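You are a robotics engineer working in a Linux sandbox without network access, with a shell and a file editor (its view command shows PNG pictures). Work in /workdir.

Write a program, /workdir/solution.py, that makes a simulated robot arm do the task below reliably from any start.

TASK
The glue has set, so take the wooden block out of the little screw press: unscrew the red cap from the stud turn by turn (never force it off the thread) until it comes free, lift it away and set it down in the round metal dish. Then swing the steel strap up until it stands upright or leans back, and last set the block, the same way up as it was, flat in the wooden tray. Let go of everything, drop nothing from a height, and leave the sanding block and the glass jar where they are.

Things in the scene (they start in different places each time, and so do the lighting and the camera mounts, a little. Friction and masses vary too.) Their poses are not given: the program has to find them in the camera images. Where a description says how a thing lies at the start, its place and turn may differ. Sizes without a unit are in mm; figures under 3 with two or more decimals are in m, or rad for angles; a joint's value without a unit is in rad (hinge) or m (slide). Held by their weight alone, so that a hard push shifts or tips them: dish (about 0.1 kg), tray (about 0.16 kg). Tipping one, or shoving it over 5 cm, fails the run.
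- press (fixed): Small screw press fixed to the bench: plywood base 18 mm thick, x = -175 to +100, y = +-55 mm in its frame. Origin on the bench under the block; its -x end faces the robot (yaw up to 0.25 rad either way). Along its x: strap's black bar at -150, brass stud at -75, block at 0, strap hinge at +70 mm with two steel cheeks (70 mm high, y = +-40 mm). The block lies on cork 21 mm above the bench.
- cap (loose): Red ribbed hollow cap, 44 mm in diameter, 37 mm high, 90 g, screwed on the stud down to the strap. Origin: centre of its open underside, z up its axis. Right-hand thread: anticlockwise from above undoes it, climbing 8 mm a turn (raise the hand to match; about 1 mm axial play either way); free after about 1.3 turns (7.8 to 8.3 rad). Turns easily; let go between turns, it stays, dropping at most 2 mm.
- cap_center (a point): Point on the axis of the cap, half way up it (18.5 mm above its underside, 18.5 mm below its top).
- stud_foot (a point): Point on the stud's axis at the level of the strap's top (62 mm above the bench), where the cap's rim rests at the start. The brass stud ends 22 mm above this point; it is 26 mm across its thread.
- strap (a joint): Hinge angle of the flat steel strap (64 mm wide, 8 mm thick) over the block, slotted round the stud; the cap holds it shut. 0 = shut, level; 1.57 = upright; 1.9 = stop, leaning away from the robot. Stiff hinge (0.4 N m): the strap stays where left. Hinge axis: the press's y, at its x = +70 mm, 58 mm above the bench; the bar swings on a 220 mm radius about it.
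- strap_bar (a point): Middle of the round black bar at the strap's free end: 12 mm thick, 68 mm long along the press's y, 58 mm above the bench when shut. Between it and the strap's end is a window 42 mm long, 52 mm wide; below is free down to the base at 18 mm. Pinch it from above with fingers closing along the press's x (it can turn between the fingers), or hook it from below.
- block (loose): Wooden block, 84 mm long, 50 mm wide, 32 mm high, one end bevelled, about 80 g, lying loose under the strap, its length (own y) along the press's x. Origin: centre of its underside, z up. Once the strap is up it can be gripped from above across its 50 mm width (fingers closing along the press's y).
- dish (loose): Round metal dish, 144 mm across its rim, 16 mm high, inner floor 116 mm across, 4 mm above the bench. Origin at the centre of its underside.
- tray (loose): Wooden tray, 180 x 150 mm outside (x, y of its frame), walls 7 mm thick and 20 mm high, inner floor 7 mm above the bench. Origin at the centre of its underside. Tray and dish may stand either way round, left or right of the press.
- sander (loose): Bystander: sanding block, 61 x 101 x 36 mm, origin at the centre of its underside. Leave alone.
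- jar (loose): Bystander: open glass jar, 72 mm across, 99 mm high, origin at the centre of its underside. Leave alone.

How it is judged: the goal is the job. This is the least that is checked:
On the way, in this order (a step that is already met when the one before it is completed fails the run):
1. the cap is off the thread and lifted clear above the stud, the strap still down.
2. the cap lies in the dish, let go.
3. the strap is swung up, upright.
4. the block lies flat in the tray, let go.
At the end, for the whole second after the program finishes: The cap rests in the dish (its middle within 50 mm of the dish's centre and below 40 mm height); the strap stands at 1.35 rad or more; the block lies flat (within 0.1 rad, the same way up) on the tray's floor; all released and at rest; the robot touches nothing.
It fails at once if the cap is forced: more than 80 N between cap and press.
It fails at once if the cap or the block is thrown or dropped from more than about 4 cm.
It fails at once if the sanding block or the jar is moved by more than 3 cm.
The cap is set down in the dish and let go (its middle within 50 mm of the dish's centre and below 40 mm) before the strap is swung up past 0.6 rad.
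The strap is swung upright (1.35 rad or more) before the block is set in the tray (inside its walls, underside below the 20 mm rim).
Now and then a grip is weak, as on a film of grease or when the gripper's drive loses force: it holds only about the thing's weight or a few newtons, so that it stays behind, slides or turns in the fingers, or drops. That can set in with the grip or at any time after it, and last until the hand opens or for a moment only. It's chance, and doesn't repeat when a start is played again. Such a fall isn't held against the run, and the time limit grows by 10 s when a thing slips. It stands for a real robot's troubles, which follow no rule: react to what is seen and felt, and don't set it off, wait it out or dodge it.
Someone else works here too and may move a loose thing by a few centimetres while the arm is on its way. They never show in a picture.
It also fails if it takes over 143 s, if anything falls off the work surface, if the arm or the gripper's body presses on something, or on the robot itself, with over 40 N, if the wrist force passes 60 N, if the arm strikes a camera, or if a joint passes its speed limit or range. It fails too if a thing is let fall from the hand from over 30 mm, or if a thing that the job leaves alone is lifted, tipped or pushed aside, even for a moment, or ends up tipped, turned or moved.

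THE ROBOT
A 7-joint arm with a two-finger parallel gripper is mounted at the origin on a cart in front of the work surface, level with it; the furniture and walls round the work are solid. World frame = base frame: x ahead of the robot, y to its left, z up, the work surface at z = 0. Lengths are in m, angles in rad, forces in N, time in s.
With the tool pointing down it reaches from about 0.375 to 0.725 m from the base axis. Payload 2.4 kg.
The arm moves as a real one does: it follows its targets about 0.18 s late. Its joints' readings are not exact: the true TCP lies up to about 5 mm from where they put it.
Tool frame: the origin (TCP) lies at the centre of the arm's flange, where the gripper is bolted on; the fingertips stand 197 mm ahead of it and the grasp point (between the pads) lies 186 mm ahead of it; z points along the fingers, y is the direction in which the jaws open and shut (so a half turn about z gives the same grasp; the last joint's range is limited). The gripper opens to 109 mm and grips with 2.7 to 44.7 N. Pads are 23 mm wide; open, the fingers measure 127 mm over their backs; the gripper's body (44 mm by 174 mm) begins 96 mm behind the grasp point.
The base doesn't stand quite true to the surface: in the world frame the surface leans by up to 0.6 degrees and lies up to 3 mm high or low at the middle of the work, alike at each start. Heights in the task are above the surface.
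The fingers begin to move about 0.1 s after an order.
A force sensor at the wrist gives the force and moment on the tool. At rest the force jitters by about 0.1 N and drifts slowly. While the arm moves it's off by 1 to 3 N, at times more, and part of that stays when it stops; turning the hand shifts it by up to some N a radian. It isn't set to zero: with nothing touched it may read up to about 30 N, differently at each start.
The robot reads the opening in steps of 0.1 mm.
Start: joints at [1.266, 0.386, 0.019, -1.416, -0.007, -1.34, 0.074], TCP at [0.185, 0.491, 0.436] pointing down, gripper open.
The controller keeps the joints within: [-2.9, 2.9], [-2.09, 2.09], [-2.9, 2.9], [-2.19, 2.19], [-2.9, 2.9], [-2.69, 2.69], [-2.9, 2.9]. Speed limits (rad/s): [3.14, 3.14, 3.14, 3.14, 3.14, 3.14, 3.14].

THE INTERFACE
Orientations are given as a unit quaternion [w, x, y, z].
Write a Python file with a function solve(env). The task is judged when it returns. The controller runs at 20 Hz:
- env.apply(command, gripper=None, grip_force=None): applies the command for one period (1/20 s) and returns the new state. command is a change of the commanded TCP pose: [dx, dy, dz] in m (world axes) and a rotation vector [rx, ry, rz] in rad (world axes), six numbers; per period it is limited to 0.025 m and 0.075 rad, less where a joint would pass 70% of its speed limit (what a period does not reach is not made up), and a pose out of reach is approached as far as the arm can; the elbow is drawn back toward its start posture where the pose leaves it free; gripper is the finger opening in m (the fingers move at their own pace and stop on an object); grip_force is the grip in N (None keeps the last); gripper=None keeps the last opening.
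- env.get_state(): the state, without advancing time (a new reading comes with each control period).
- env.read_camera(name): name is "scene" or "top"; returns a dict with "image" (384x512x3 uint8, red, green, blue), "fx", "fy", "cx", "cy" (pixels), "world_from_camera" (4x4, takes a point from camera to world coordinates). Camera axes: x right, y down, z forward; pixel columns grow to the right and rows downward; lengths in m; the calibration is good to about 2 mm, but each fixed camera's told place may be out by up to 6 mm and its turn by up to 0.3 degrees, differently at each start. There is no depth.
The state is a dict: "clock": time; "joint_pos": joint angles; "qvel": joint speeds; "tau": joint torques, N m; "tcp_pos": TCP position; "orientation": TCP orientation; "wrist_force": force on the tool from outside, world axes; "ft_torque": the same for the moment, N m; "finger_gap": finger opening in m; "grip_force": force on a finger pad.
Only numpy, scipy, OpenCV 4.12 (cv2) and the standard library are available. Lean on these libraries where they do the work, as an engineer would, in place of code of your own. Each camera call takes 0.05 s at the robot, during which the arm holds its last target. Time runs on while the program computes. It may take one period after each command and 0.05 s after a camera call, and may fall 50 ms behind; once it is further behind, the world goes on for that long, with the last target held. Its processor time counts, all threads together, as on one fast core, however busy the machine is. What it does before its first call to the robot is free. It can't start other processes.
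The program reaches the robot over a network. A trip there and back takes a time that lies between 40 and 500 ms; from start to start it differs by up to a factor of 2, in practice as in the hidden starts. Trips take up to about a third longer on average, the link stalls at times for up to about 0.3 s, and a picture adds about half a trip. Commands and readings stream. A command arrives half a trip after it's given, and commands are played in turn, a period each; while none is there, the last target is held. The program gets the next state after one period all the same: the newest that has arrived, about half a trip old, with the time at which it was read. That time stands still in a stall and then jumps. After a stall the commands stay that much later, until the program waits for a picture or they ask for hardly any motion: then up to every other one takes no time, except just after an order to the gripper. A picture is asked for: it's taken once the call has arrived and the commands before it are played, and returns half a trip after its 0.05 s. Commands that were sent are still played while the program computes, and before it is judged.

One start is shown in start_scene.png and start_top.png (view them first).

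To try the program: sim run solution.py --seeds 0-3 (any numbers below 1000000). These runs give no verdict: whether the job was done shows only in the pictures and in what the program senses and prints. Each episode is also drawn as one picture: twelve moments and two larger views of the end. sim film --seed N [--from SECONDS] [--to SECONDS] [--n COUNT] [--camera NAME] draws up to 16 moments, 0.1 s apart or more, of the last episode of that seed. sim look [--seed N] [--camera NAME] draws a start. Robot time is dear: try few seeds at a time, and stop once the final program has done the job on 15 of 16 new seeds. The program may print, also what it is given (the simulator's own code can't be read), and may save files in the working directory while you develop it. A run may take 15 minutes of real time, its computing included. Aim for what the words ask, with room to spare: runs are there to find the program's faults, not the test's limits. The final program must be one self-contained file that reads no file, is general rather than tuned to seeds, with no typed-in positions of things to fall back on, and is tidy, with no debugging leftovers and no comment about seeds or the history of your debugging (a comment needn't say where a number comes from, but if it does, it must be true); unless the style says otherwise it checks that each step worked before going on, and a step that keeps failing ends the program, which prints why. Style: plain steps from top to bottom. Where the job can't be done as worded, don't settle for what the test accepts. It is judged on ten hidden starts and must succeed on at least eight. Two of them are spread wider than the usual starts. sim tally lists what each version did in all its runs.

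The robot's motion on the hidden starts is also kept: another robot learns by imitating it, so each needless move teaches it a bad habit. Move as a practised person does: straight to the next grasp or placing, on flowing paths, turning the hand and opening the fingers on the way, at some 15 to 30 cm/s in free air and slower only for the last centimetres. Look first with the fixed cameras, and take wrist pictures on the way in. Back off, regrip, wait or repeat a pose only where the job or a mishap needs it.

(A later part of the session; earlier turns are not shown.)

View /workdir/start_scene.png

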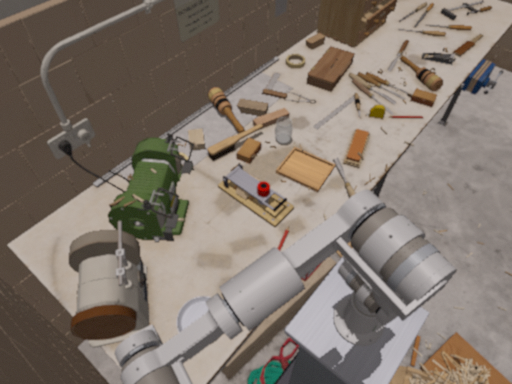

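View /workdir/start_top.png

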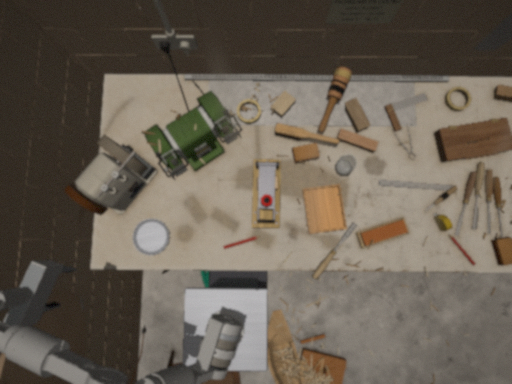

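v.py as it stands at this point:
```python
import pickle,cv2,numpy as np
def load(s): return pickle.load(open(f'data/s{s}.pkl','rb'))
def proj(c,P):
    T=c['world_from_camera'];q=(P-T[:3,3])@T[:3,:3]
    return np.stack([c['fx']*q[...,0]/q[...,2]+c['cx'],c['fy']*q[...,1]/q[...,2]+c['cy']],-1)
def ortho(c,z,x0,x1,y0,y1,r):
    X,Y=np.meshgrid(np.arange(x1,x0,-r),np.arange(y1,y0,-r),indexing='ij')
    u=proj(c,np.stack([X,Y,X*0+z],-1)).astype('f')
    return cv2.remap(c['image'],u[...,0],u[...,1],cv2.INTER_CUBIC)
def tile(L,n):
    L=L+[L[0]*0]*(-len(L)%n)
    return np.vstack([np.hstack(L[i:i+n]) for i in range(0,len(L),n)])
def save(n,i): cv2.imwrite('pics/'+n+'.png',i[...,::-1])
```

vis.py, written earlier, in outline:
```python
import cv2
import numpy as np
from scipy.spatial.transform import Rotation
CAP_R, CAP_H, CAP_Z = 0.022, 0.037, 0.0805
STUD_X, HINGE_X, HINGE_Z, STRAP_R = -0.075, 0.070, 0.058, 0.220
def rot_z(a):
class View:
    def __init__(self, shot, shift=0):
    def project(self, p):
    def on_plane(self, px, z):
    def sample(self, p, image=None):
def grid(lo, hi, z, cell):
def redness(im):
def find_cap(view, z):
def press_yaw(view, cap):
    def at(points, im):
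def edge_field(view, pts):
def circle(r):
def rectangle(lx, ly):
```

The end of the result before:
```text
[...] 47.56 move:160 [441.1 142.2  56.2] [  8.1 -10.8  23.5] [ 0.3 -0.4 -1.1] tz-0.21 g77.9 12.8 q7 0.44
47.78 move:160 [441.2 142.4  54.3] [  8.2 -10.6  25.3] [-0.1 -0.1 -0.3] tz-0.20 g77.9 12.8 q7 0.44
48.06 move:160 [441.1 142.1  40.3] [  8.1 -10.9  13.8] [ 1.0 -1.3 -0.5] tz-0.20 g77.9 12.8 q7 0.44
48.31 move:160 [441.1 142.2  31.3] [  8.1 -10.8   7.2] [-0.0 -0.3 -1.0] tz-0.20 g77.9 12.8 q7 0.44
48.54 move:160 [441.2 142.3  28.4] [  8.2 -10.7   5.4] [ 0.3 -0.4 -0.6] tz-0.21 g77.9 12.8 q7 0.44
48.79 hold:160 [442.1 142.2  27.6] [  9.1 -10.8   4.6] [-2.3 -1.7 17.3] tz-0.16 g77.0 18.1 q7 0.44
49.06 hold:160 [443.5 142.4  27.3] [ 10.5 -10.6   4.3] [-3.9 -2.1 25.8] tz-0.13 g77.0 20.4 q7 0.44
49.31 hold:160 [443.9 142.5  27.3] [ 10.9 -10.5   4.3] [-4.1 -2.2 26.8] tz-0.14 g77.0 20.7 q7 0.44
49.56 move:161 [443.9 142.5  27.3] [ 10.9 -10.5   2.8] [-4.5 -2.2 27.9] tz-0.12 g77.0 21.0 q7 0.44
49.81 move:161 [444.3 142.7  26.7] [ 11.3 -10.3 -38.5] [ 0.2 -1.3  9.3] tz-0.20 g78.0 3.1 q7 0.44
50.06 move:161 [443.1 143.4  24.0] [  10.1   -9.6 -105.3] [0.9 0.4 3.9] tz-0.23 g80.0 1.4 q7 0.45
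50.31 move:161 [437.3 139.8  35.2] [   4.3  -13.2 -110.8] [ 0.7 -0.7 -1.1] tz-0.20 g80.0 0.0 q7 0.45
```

```bash
cd /workdir; cat > sh.py <<'E'
import sys
from v import *
_,S=pickle.load(open(f'data/r{sys.argv[1]}.pkl','rb'))
save('a',tile([c['image'] for n,c,s in S[int(sys.argv[2]):]],4))
E
python3 sh.py 1 2; python3 -c "
import pickle,numpy as np
np.set_printoptions(precision=2,suppress=True)
for t,q,p,f,s in pickle.load(open('data/r1.pkl','rb'))[0][::3]:
    if 34<s['clock']<40.5: print('%.2f'%s['clock'],s['joint_pos'],s['qvel'])
"
```

View /workdir/pics/a.png

```text
34.08 [-0.63  0.26  0.17 -1.74  0.23 -0.88 -2.39] [-0.03 -0.06  0.04  0.18  0.24 -0.03 -0.1 ]
34.22 [-0.63  0.26  0.18 -1.71  0.27 -0.89 -2.4 ] [-0.01 -0.03  0.04  0.18  0.25  0.01 -0.08]
34.38 [-0.63  0.26  0.19 -1.69  0.31 -0.87 -2.41] [ 0.05  0.01  0.05  0.17  0.22  0.15 -0.05]
34.52 [-0.62  0.26  0.19 -1.66  0.34 -0.85 -2.42] [ 0.03  0.05  0.06  0.15  0.23  0.15 -0.07]
34.65 [-0.62  0.27  0.2  -1.64  0.37 -0.83 -2.43] [ 0.04  0.09  0.07  0.14  0.24  0.23 -0.08]
34.83 [-0.61  0.29  0.21 -1.62  0.41 -0.78 -2.45] [ 0.04  0.13  0.08  0.12  0.24  0.27 -0.1 ]
34.98 [-0.61  0.31  0.23 -1.6   0.45 -0.74 -2.46] [ 0.03  0.14  0.1   0.09  0.25  0.3  -0.14]
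35.12 [-0.6   0.33  0.24 -1.59  0.49 -0.7  -2.49] [ 0.01  0.16  0.12  0.06  0.27  0.33 -0.18]
35.27 [-0.6   0.35  0.26 -1.59  0.53 -0.64 -2.52] [-0.    0.16  0.13  0.04  0.25  0.31 -0.2 ]
35.42 [-0.6   0.37  0.28 -1.58  0.56 -0.61 -2.54] [ 0.01  0.09  0.06  0.02  0.14  0.17 -0.13]
35.56 [-0.6   0.38  0.28 -1.58  0.57 -0.59 -2.55] [ 0.02  0.03 -0.    0.01  0.06  0.05 -0.05]
35.72 [-0.6   0.38  0.28 -1.58  0.58 -0.59 -2.56] [ 0.02  0.01 -0.02  0.01  0.02  0.   -0.02]
35.87 [-0.6   0.38  0.28 -1.58  0.58 -0.59 -2.56] [ 0.02  0.   -0.02  0.    0.02  0.   -0.01]
36.02 [-0.59  0.38  0.28 -1.57  0.59 -0.59 -2.57] [ 0.04 -0.    0.01  0.07  0.09 -0.   -0.06]
36.17 [-0.58  0.38  0.28 -1.57  0.59 -0.59 -2.57] [ 0.01  0.    0.07  0.   -0.01  0.    0.01]
37.85 [-0.62  0.3   0.24 -1.59  0.62 -0.69 -2.58] [-0.  0.  0. -0. -0.  0.  0.]
38.00 [-0.63  0.3   0.24 -1.59  0.62 -0.69 -2.58] [-0.  0.  0. -0. -0.  0.  0.]
38.13 [-0.63  0.3   0.24 -1.59  0.62 -0.69 -2.58] [-0. -0. -0.  0. -0.  0. -0.]
38.28 [-0.63  0.3   0.24 -1.59  0.62 -0.69 -2.58] [ 0. -0.  0. -0. -0. -0.  0.]
38.44 [-0.62  0.29  0.23 -1.59  0.61 -0.68 -2.57] [ 0.14 -0.05 -0.15 -0.05 -0.2   0.1   0.36]
38.58 [-0.56  0.28  0.19 -1.6   0.54 -0.66 -2.45] [ 0.67 -0.12 -0.48 -0.13 -0.79  0.25  1.36]
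38.75 [-0.42  0.27  0.09 -1.62  0.36 -0.63 -2.15] [ 0.96 -0.04 -0.67 -0.05 -1.18  0.07  2.01]
38.89 [-0.29  0.27 -0.01 -1.62  0.22 -0.63 -1.89] [ 0.9   0.04 -0.71  0.03 -1.07 -0.21  1.84]
39.05 [-0.15  0.29 -0.12 -1.6   0.06 -0.69 -1.57] [ 0.77  0.2  -0.63  0.25 -0.82 -0.57  1.94]
39.19 [-0.06  0.32 -0.19 -1.55 -0.03 -0.79 -1.32] [ 0.46  0.26 -0.43  0.36 -0.43 -0.76  1.59]
39.35 [-0.01  0.37 -0.24 -1.49 -0.07 -0.91 -1.1 ] [ 0.13  0.32 -0.22  0.41 -0.05 -0.76  1.21]
39.49 [-0.01  0.42 -0.26 -1.43 -0.05 -1.01 -0.95] [-0.11  0.42 -0.03  0.37  0.22 -0.56  0.87]
39.63 [-0.04  0.48 -0.26 -1.39 -0.01 -1.07 -0.84] [-0.28  0.52  0.1   0.31  0.37 -0.34  0.64]
39.77 [-0.09  0.56 -0.24 -1.35  0.04 -1.11 -0.76] [-0.35  0.51  0.17  0.22  0.41 -0.16  0.51]
```

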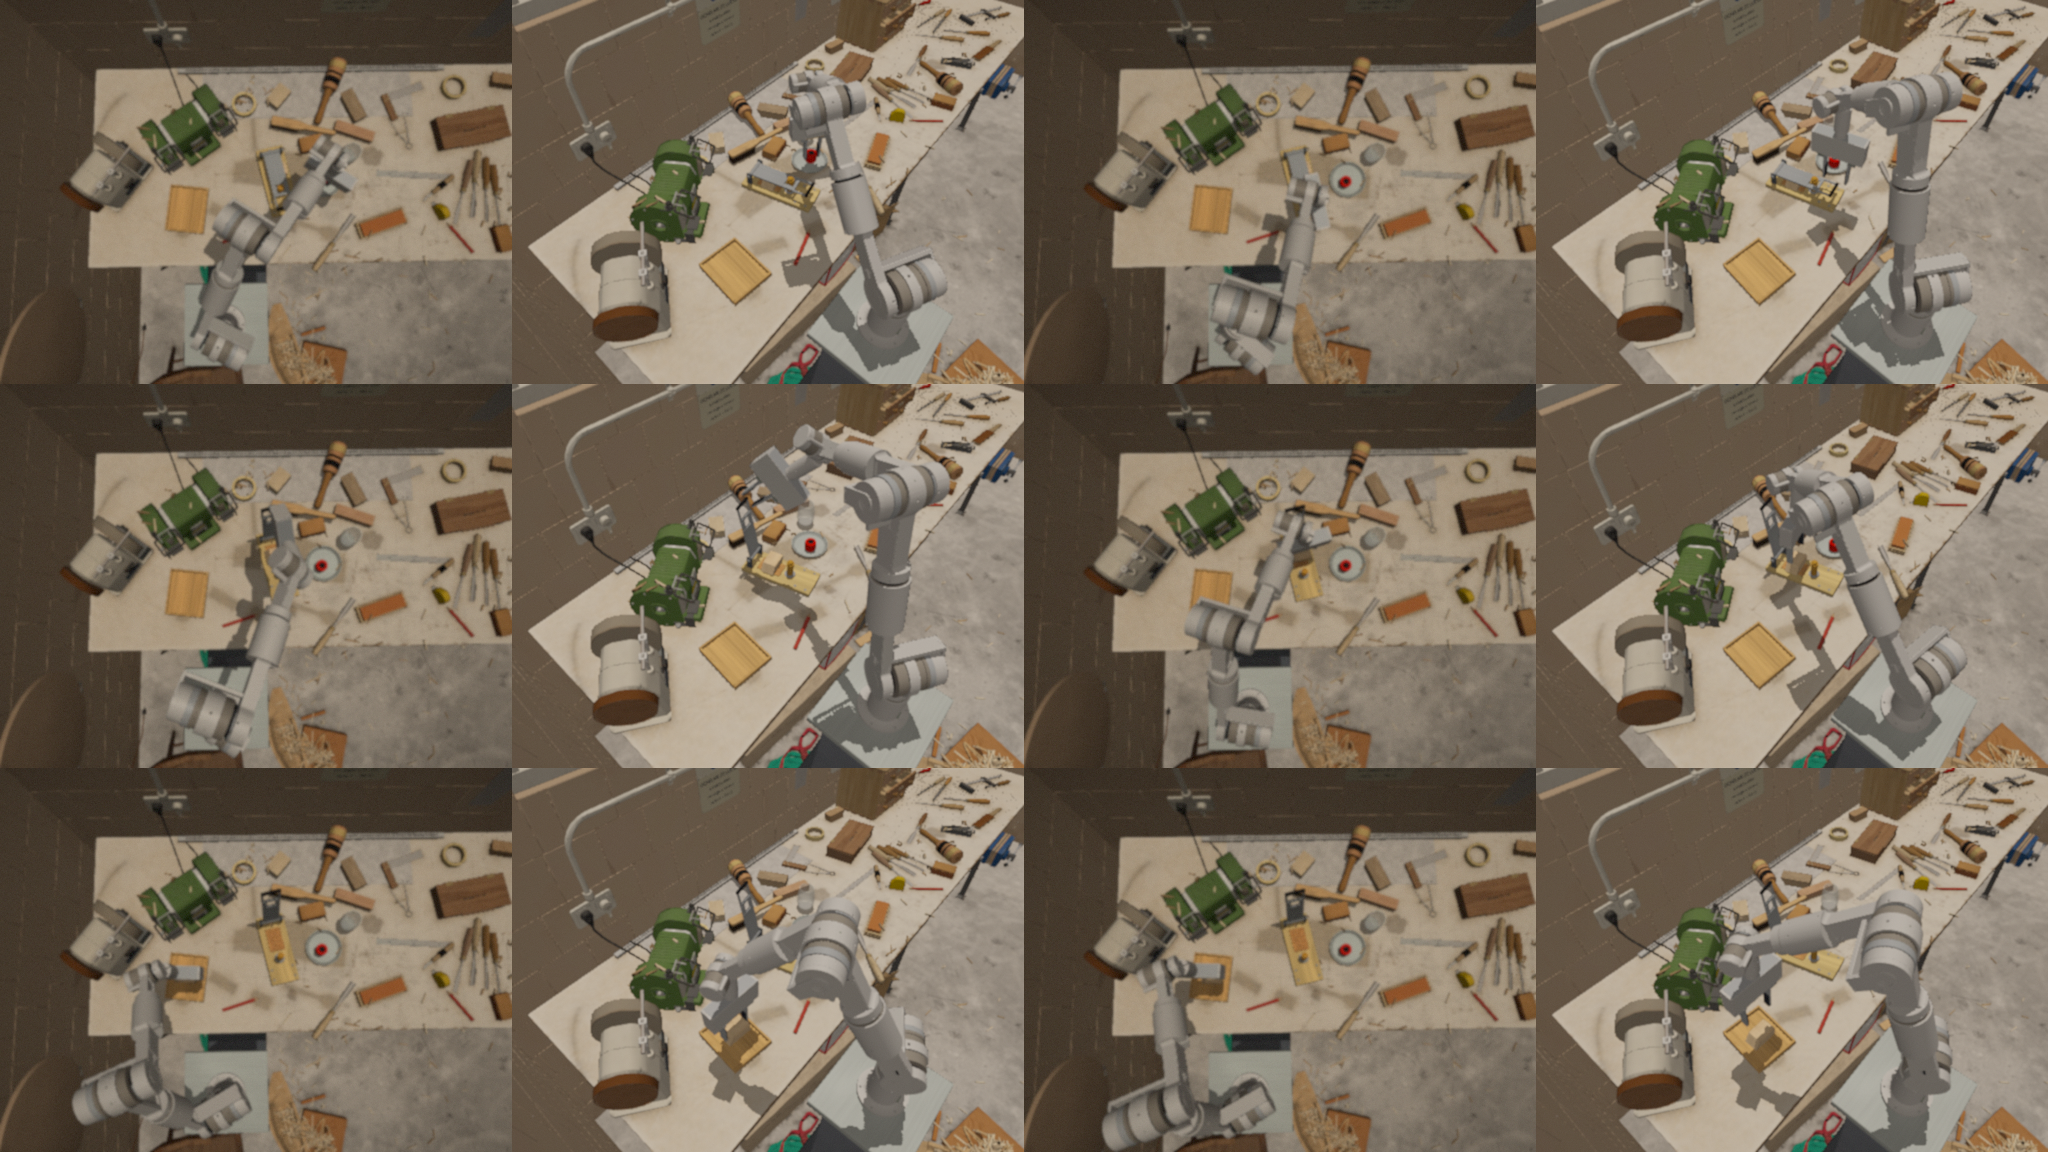

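```bash
cd /workdir; cat > t3.py <<'E'
from v import *
_,S=pickle.load(open('data/r1.pkl','rb'))
def crop(c,p):
    u=proj(c,np.array(p)).astype(int)
    return cv2.resize(c['image'][u[1]-40:u[1]+40,u[0]-40:u[0]+40],None,fx=6,fy=6,interpolation=cv2.INTER_CUBIC)
b=[.576,-.197,.1];t=[.433,.153,.02]
save('a',tile([crop(S[3][1],[.532,-.375,0]),crop(S[7][1],b),crop(S[9][1],b),crop(S[12][1],b),crop(S[10][1],t),crop(S[11][1],t),crop(S[12][1],t),crop(S[13][1],t)],4))
d=load(20)
save('b',np.hstack([cv2.resize(d['top']['image'][70:250,50:250],None,fx=5,fy=5,interpolation=cv2.INTER_CUBIC),cv2.resize(d['scene']['image'][140:320,40:240],None,fx=5,fy=5,interpolation=cv2.INTER_CUBIC)]))
E
python3 t3.py
```

View /workdir/pics/a.png

View /workdir/pics/b.png

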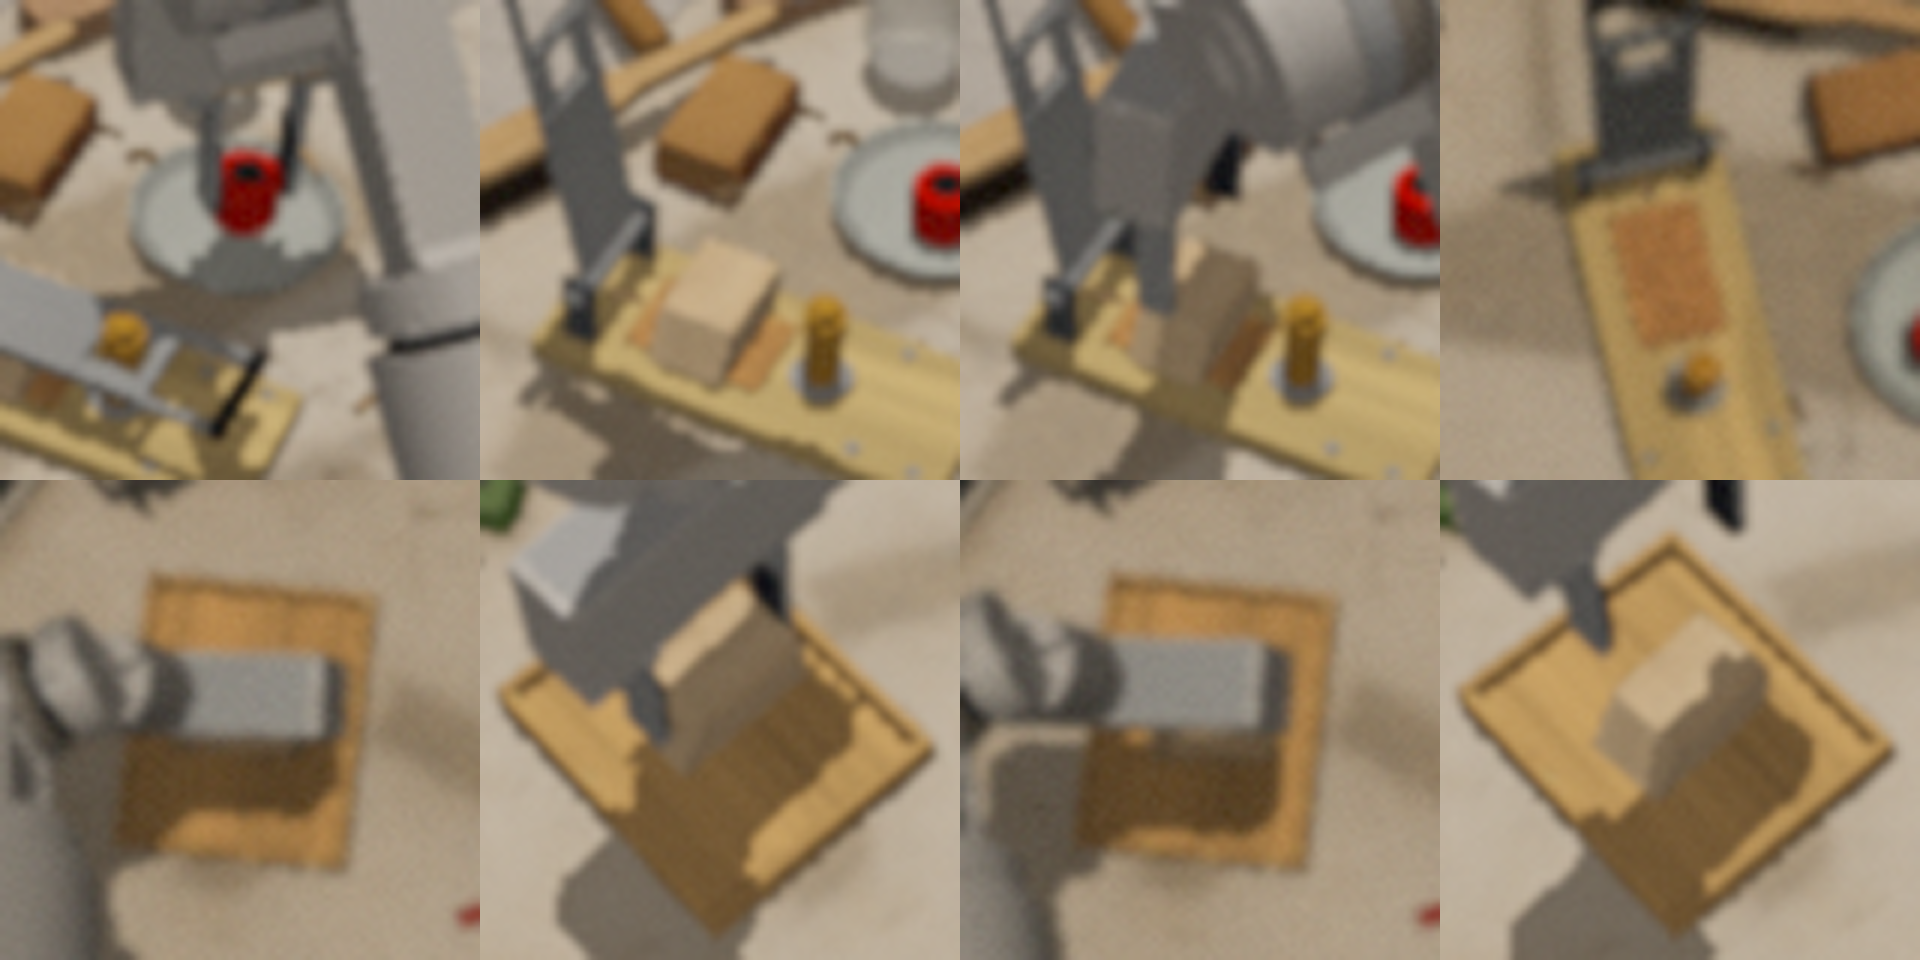

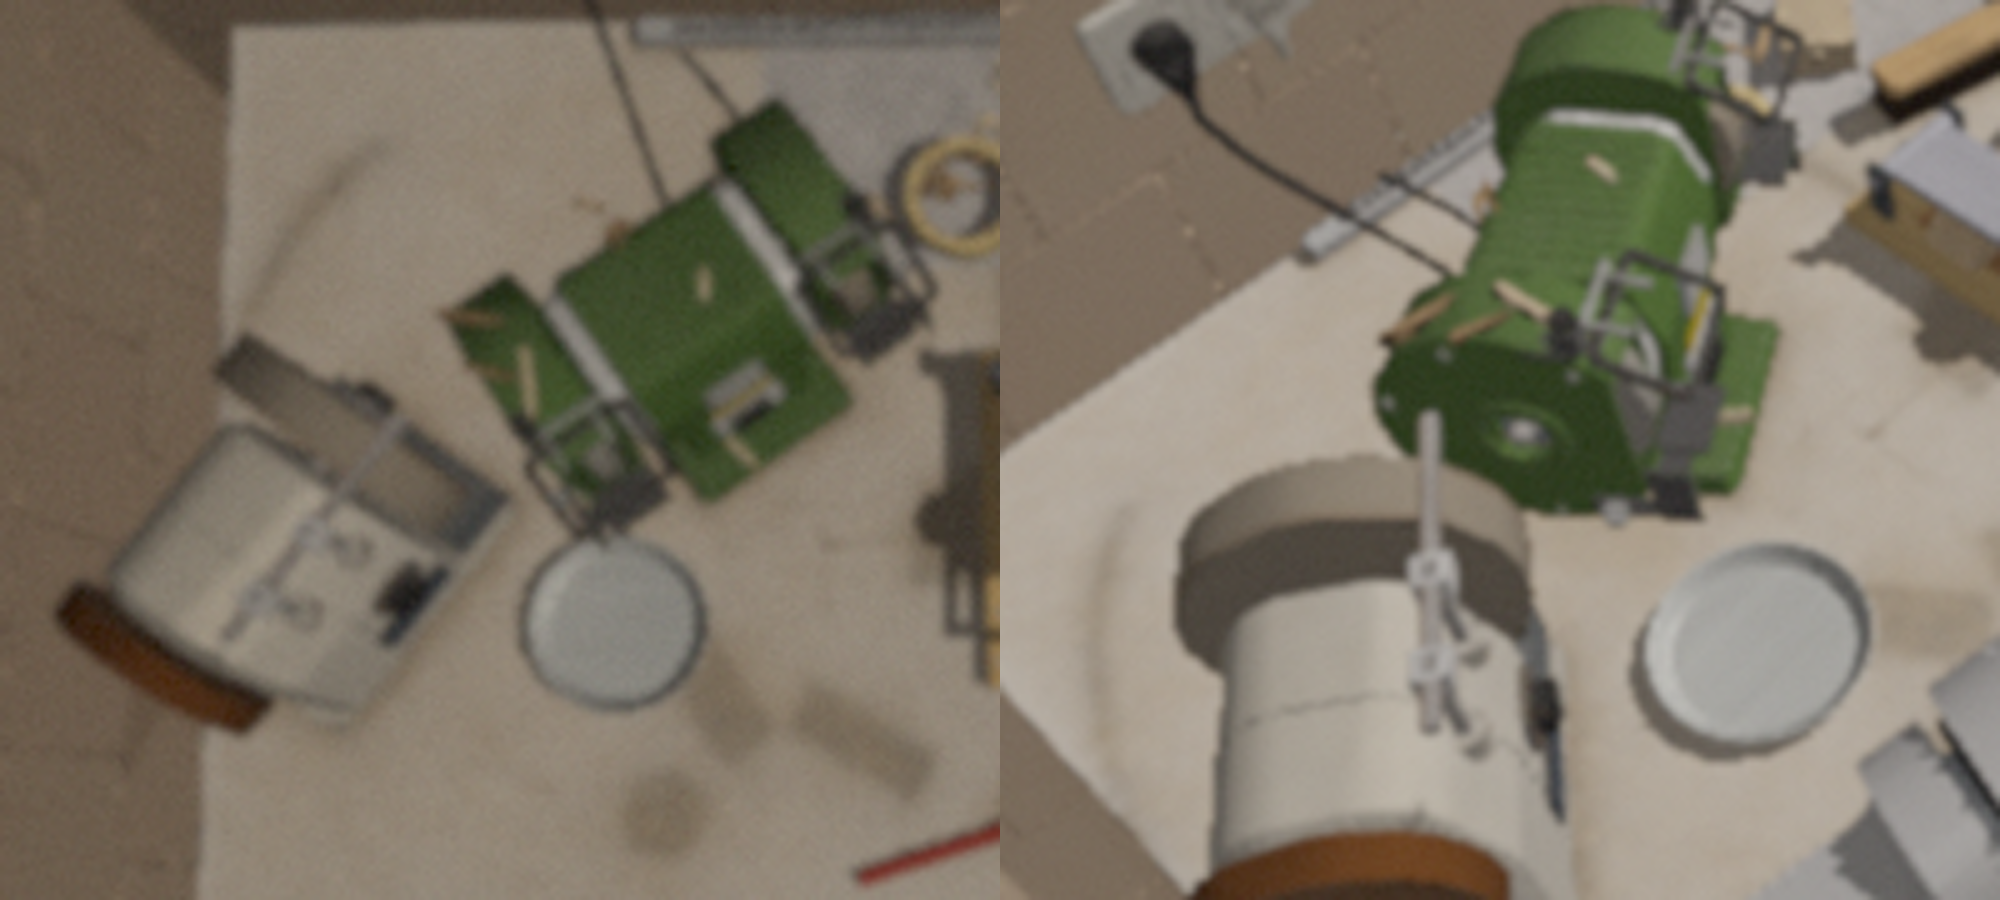

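```bash
cd /workdir; cat > t4.py <<'E'
from v import *
from vis import *
d=load(20);V=[View(d[n]) for n in d]
def tri(a,b):
    U=[np.array(a)/5+[50,70]-.4,(np.array(b)-[1000,0])/5+[40,140]-.4];A=0;B=0
    for v,u in zip(V,U):
        r=v.on_plane(u,0)-v.eye;r/=np.linalg.norm(r);M=np.eye(3)-np.outer(r,r);A=A+M;B=B+M@v.eye
    p=np.linalg.solve(A,B);print(p.round(3),[(v.project(p)-u).round(1) for v,u in zip(V,U)])
tri((600,545),(1690,395));tri((665,480),(1725,290));tri((528,470),(1590,355));tri((615,400),(1625,255));tri((400,420),(1430,412));tri((508,497),(1540,620));tri((935,285),(1798,45));tri((665,490),(1700,515))
L=[]
for s in range(24):
    d=load(s);v=View(d['scene']);c=find_cap(v,CAP_Z)[0];y=press_yaw(v,c)[0];o=c-rot_z(y)@[STUD_X,0,CAP_Z]
    u=v.project(o+[0,0,.04]).astype(int)
    L.append(cv2.resize(d['scene']['image'][u[1]-22:u[1]+23,u[0]-27:u[0]+28],None,fx=6,fy=6,interpolation=cv2.INTER_CUBIC))
save('a',tile(L,6))
E
python3 t4.py; sim film --seed 1 --from 37 --to 53.4 --n 2 --camera scene
```

View /workdir/pics/a.png

```text
[0.545 0.169 0.213] [array([-1.6, -1.9]), array([2.9, 0.5])]
[0.579 0.116 0.233] [array([-0.2, -0.2]), array([0.3, 0.1])]
[0.585 0.204 0.254] [array([-0.6, -0.7]), array([1.1, 0.2])]
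[0.629 0.145 0.254] [array([0.1, 0.1]), array([-0.1, -0. ])]
[0.618 0.287 0.26 ] [array([-0.5, -0.5]), array([0.8, 0.2])]
[0.612 0.28  0.039] [array([-0.6, -0.7]), array([1.2, 0.2])]
[ 0.717 -0.07   0.212] [array([0.4, 0.6]), array([-0.7, -0.2])]
[0.616 0.157 0.013] [array([0.5, 0.6]), array([-0.9, -0.2])]
picture: /workdir/pics/part_0_1.png
```

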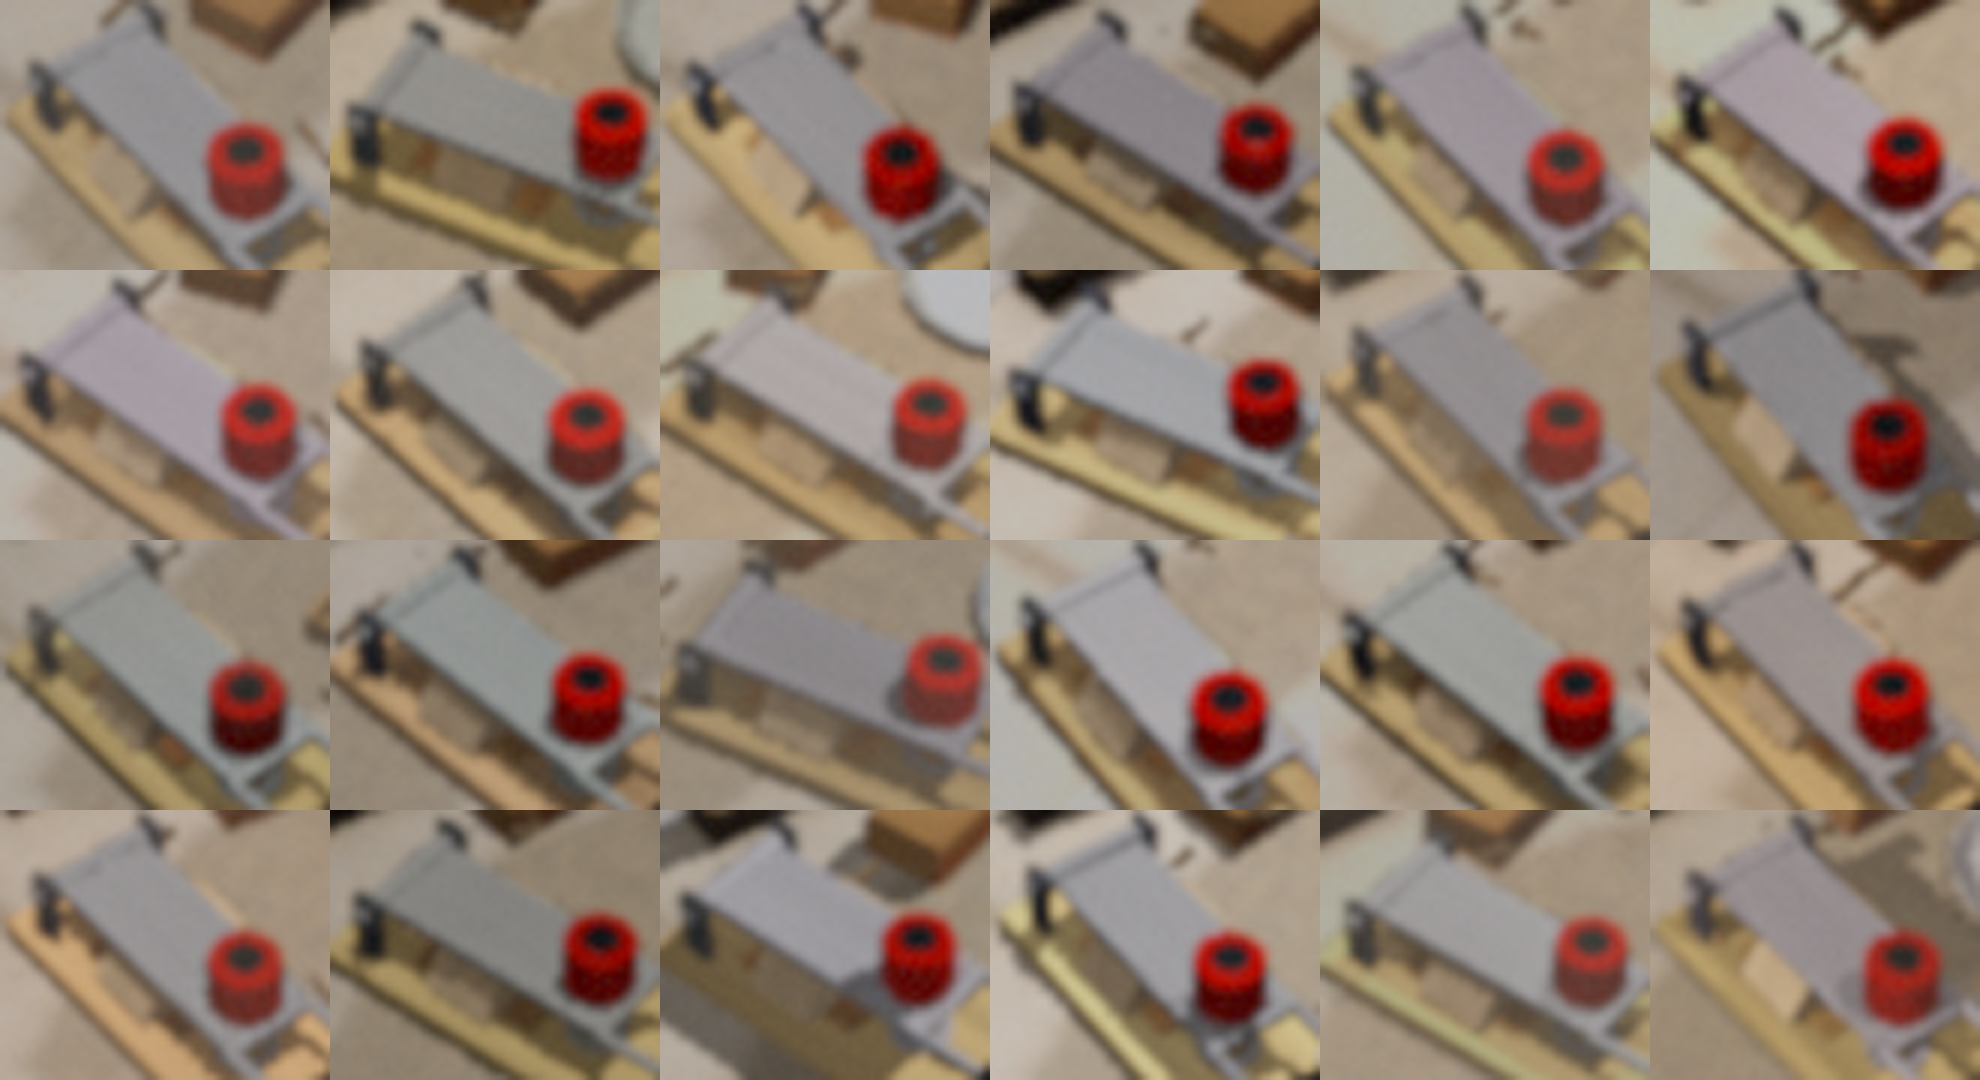

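```bash
cd /workdir; cat > t5.py <<'E'
from v import *
from vis import *
_,S=pickle.load(open('data/r1.pkl','rb'))
v=View(S[1][1]);c=find_cap(v,CAP_Z)[0];y=.228;o=c-rot_z(y)@[STUD_X,0,CAP_Z]
v=View(S[7][1]);u=v.project(o+[0,0,.04]).astype(int)-25
im=cv2.resize(S[7][1]['image'][u[1]:u[1]+50,u[0]:u[0]+50],None,fx=14,fy=14,interpolation=cv2.INTER_CUBIC)
import itertools
C=np.array(list(itertools.product([-.025,.025],[-.042,.042],[.021,.053])))
U=((v.project(C@rot_z(y).T+o)-u+.5)*14).astype(int)
for i in range(8):
    for b in(1,2,4):
        cv2.line(im,U[i],U[i^b],(0,0,255),1)
f=cv2.imread('pics/part_0_1.png')[...,::-1];print(f.shape);k=f.shape[0]/384
a=f[int(u[1]*k):int((u[1]+50)*k),int(u[0]*k):int((u[0]+50)*k)]
g=cv2.imread('pics/film_30_1.png')[...,::-1][675:,600:];k=600/512;u=v.project(np.array([.44,.145,.02]))-30
b=g[int(u[1]*k):int((u[1]+60)*k),int(u[0]*k):int((u[0]+60)*k)]
save('a',np.hstack([im]+[cv2.resize(x,(700,700),interpolation=cv2.INTER_CUBIC) for x in(a,b)]))
E
python3 t5.py
```

View /workdir/pics/a.png

```text
(450, 1200, 3)
```

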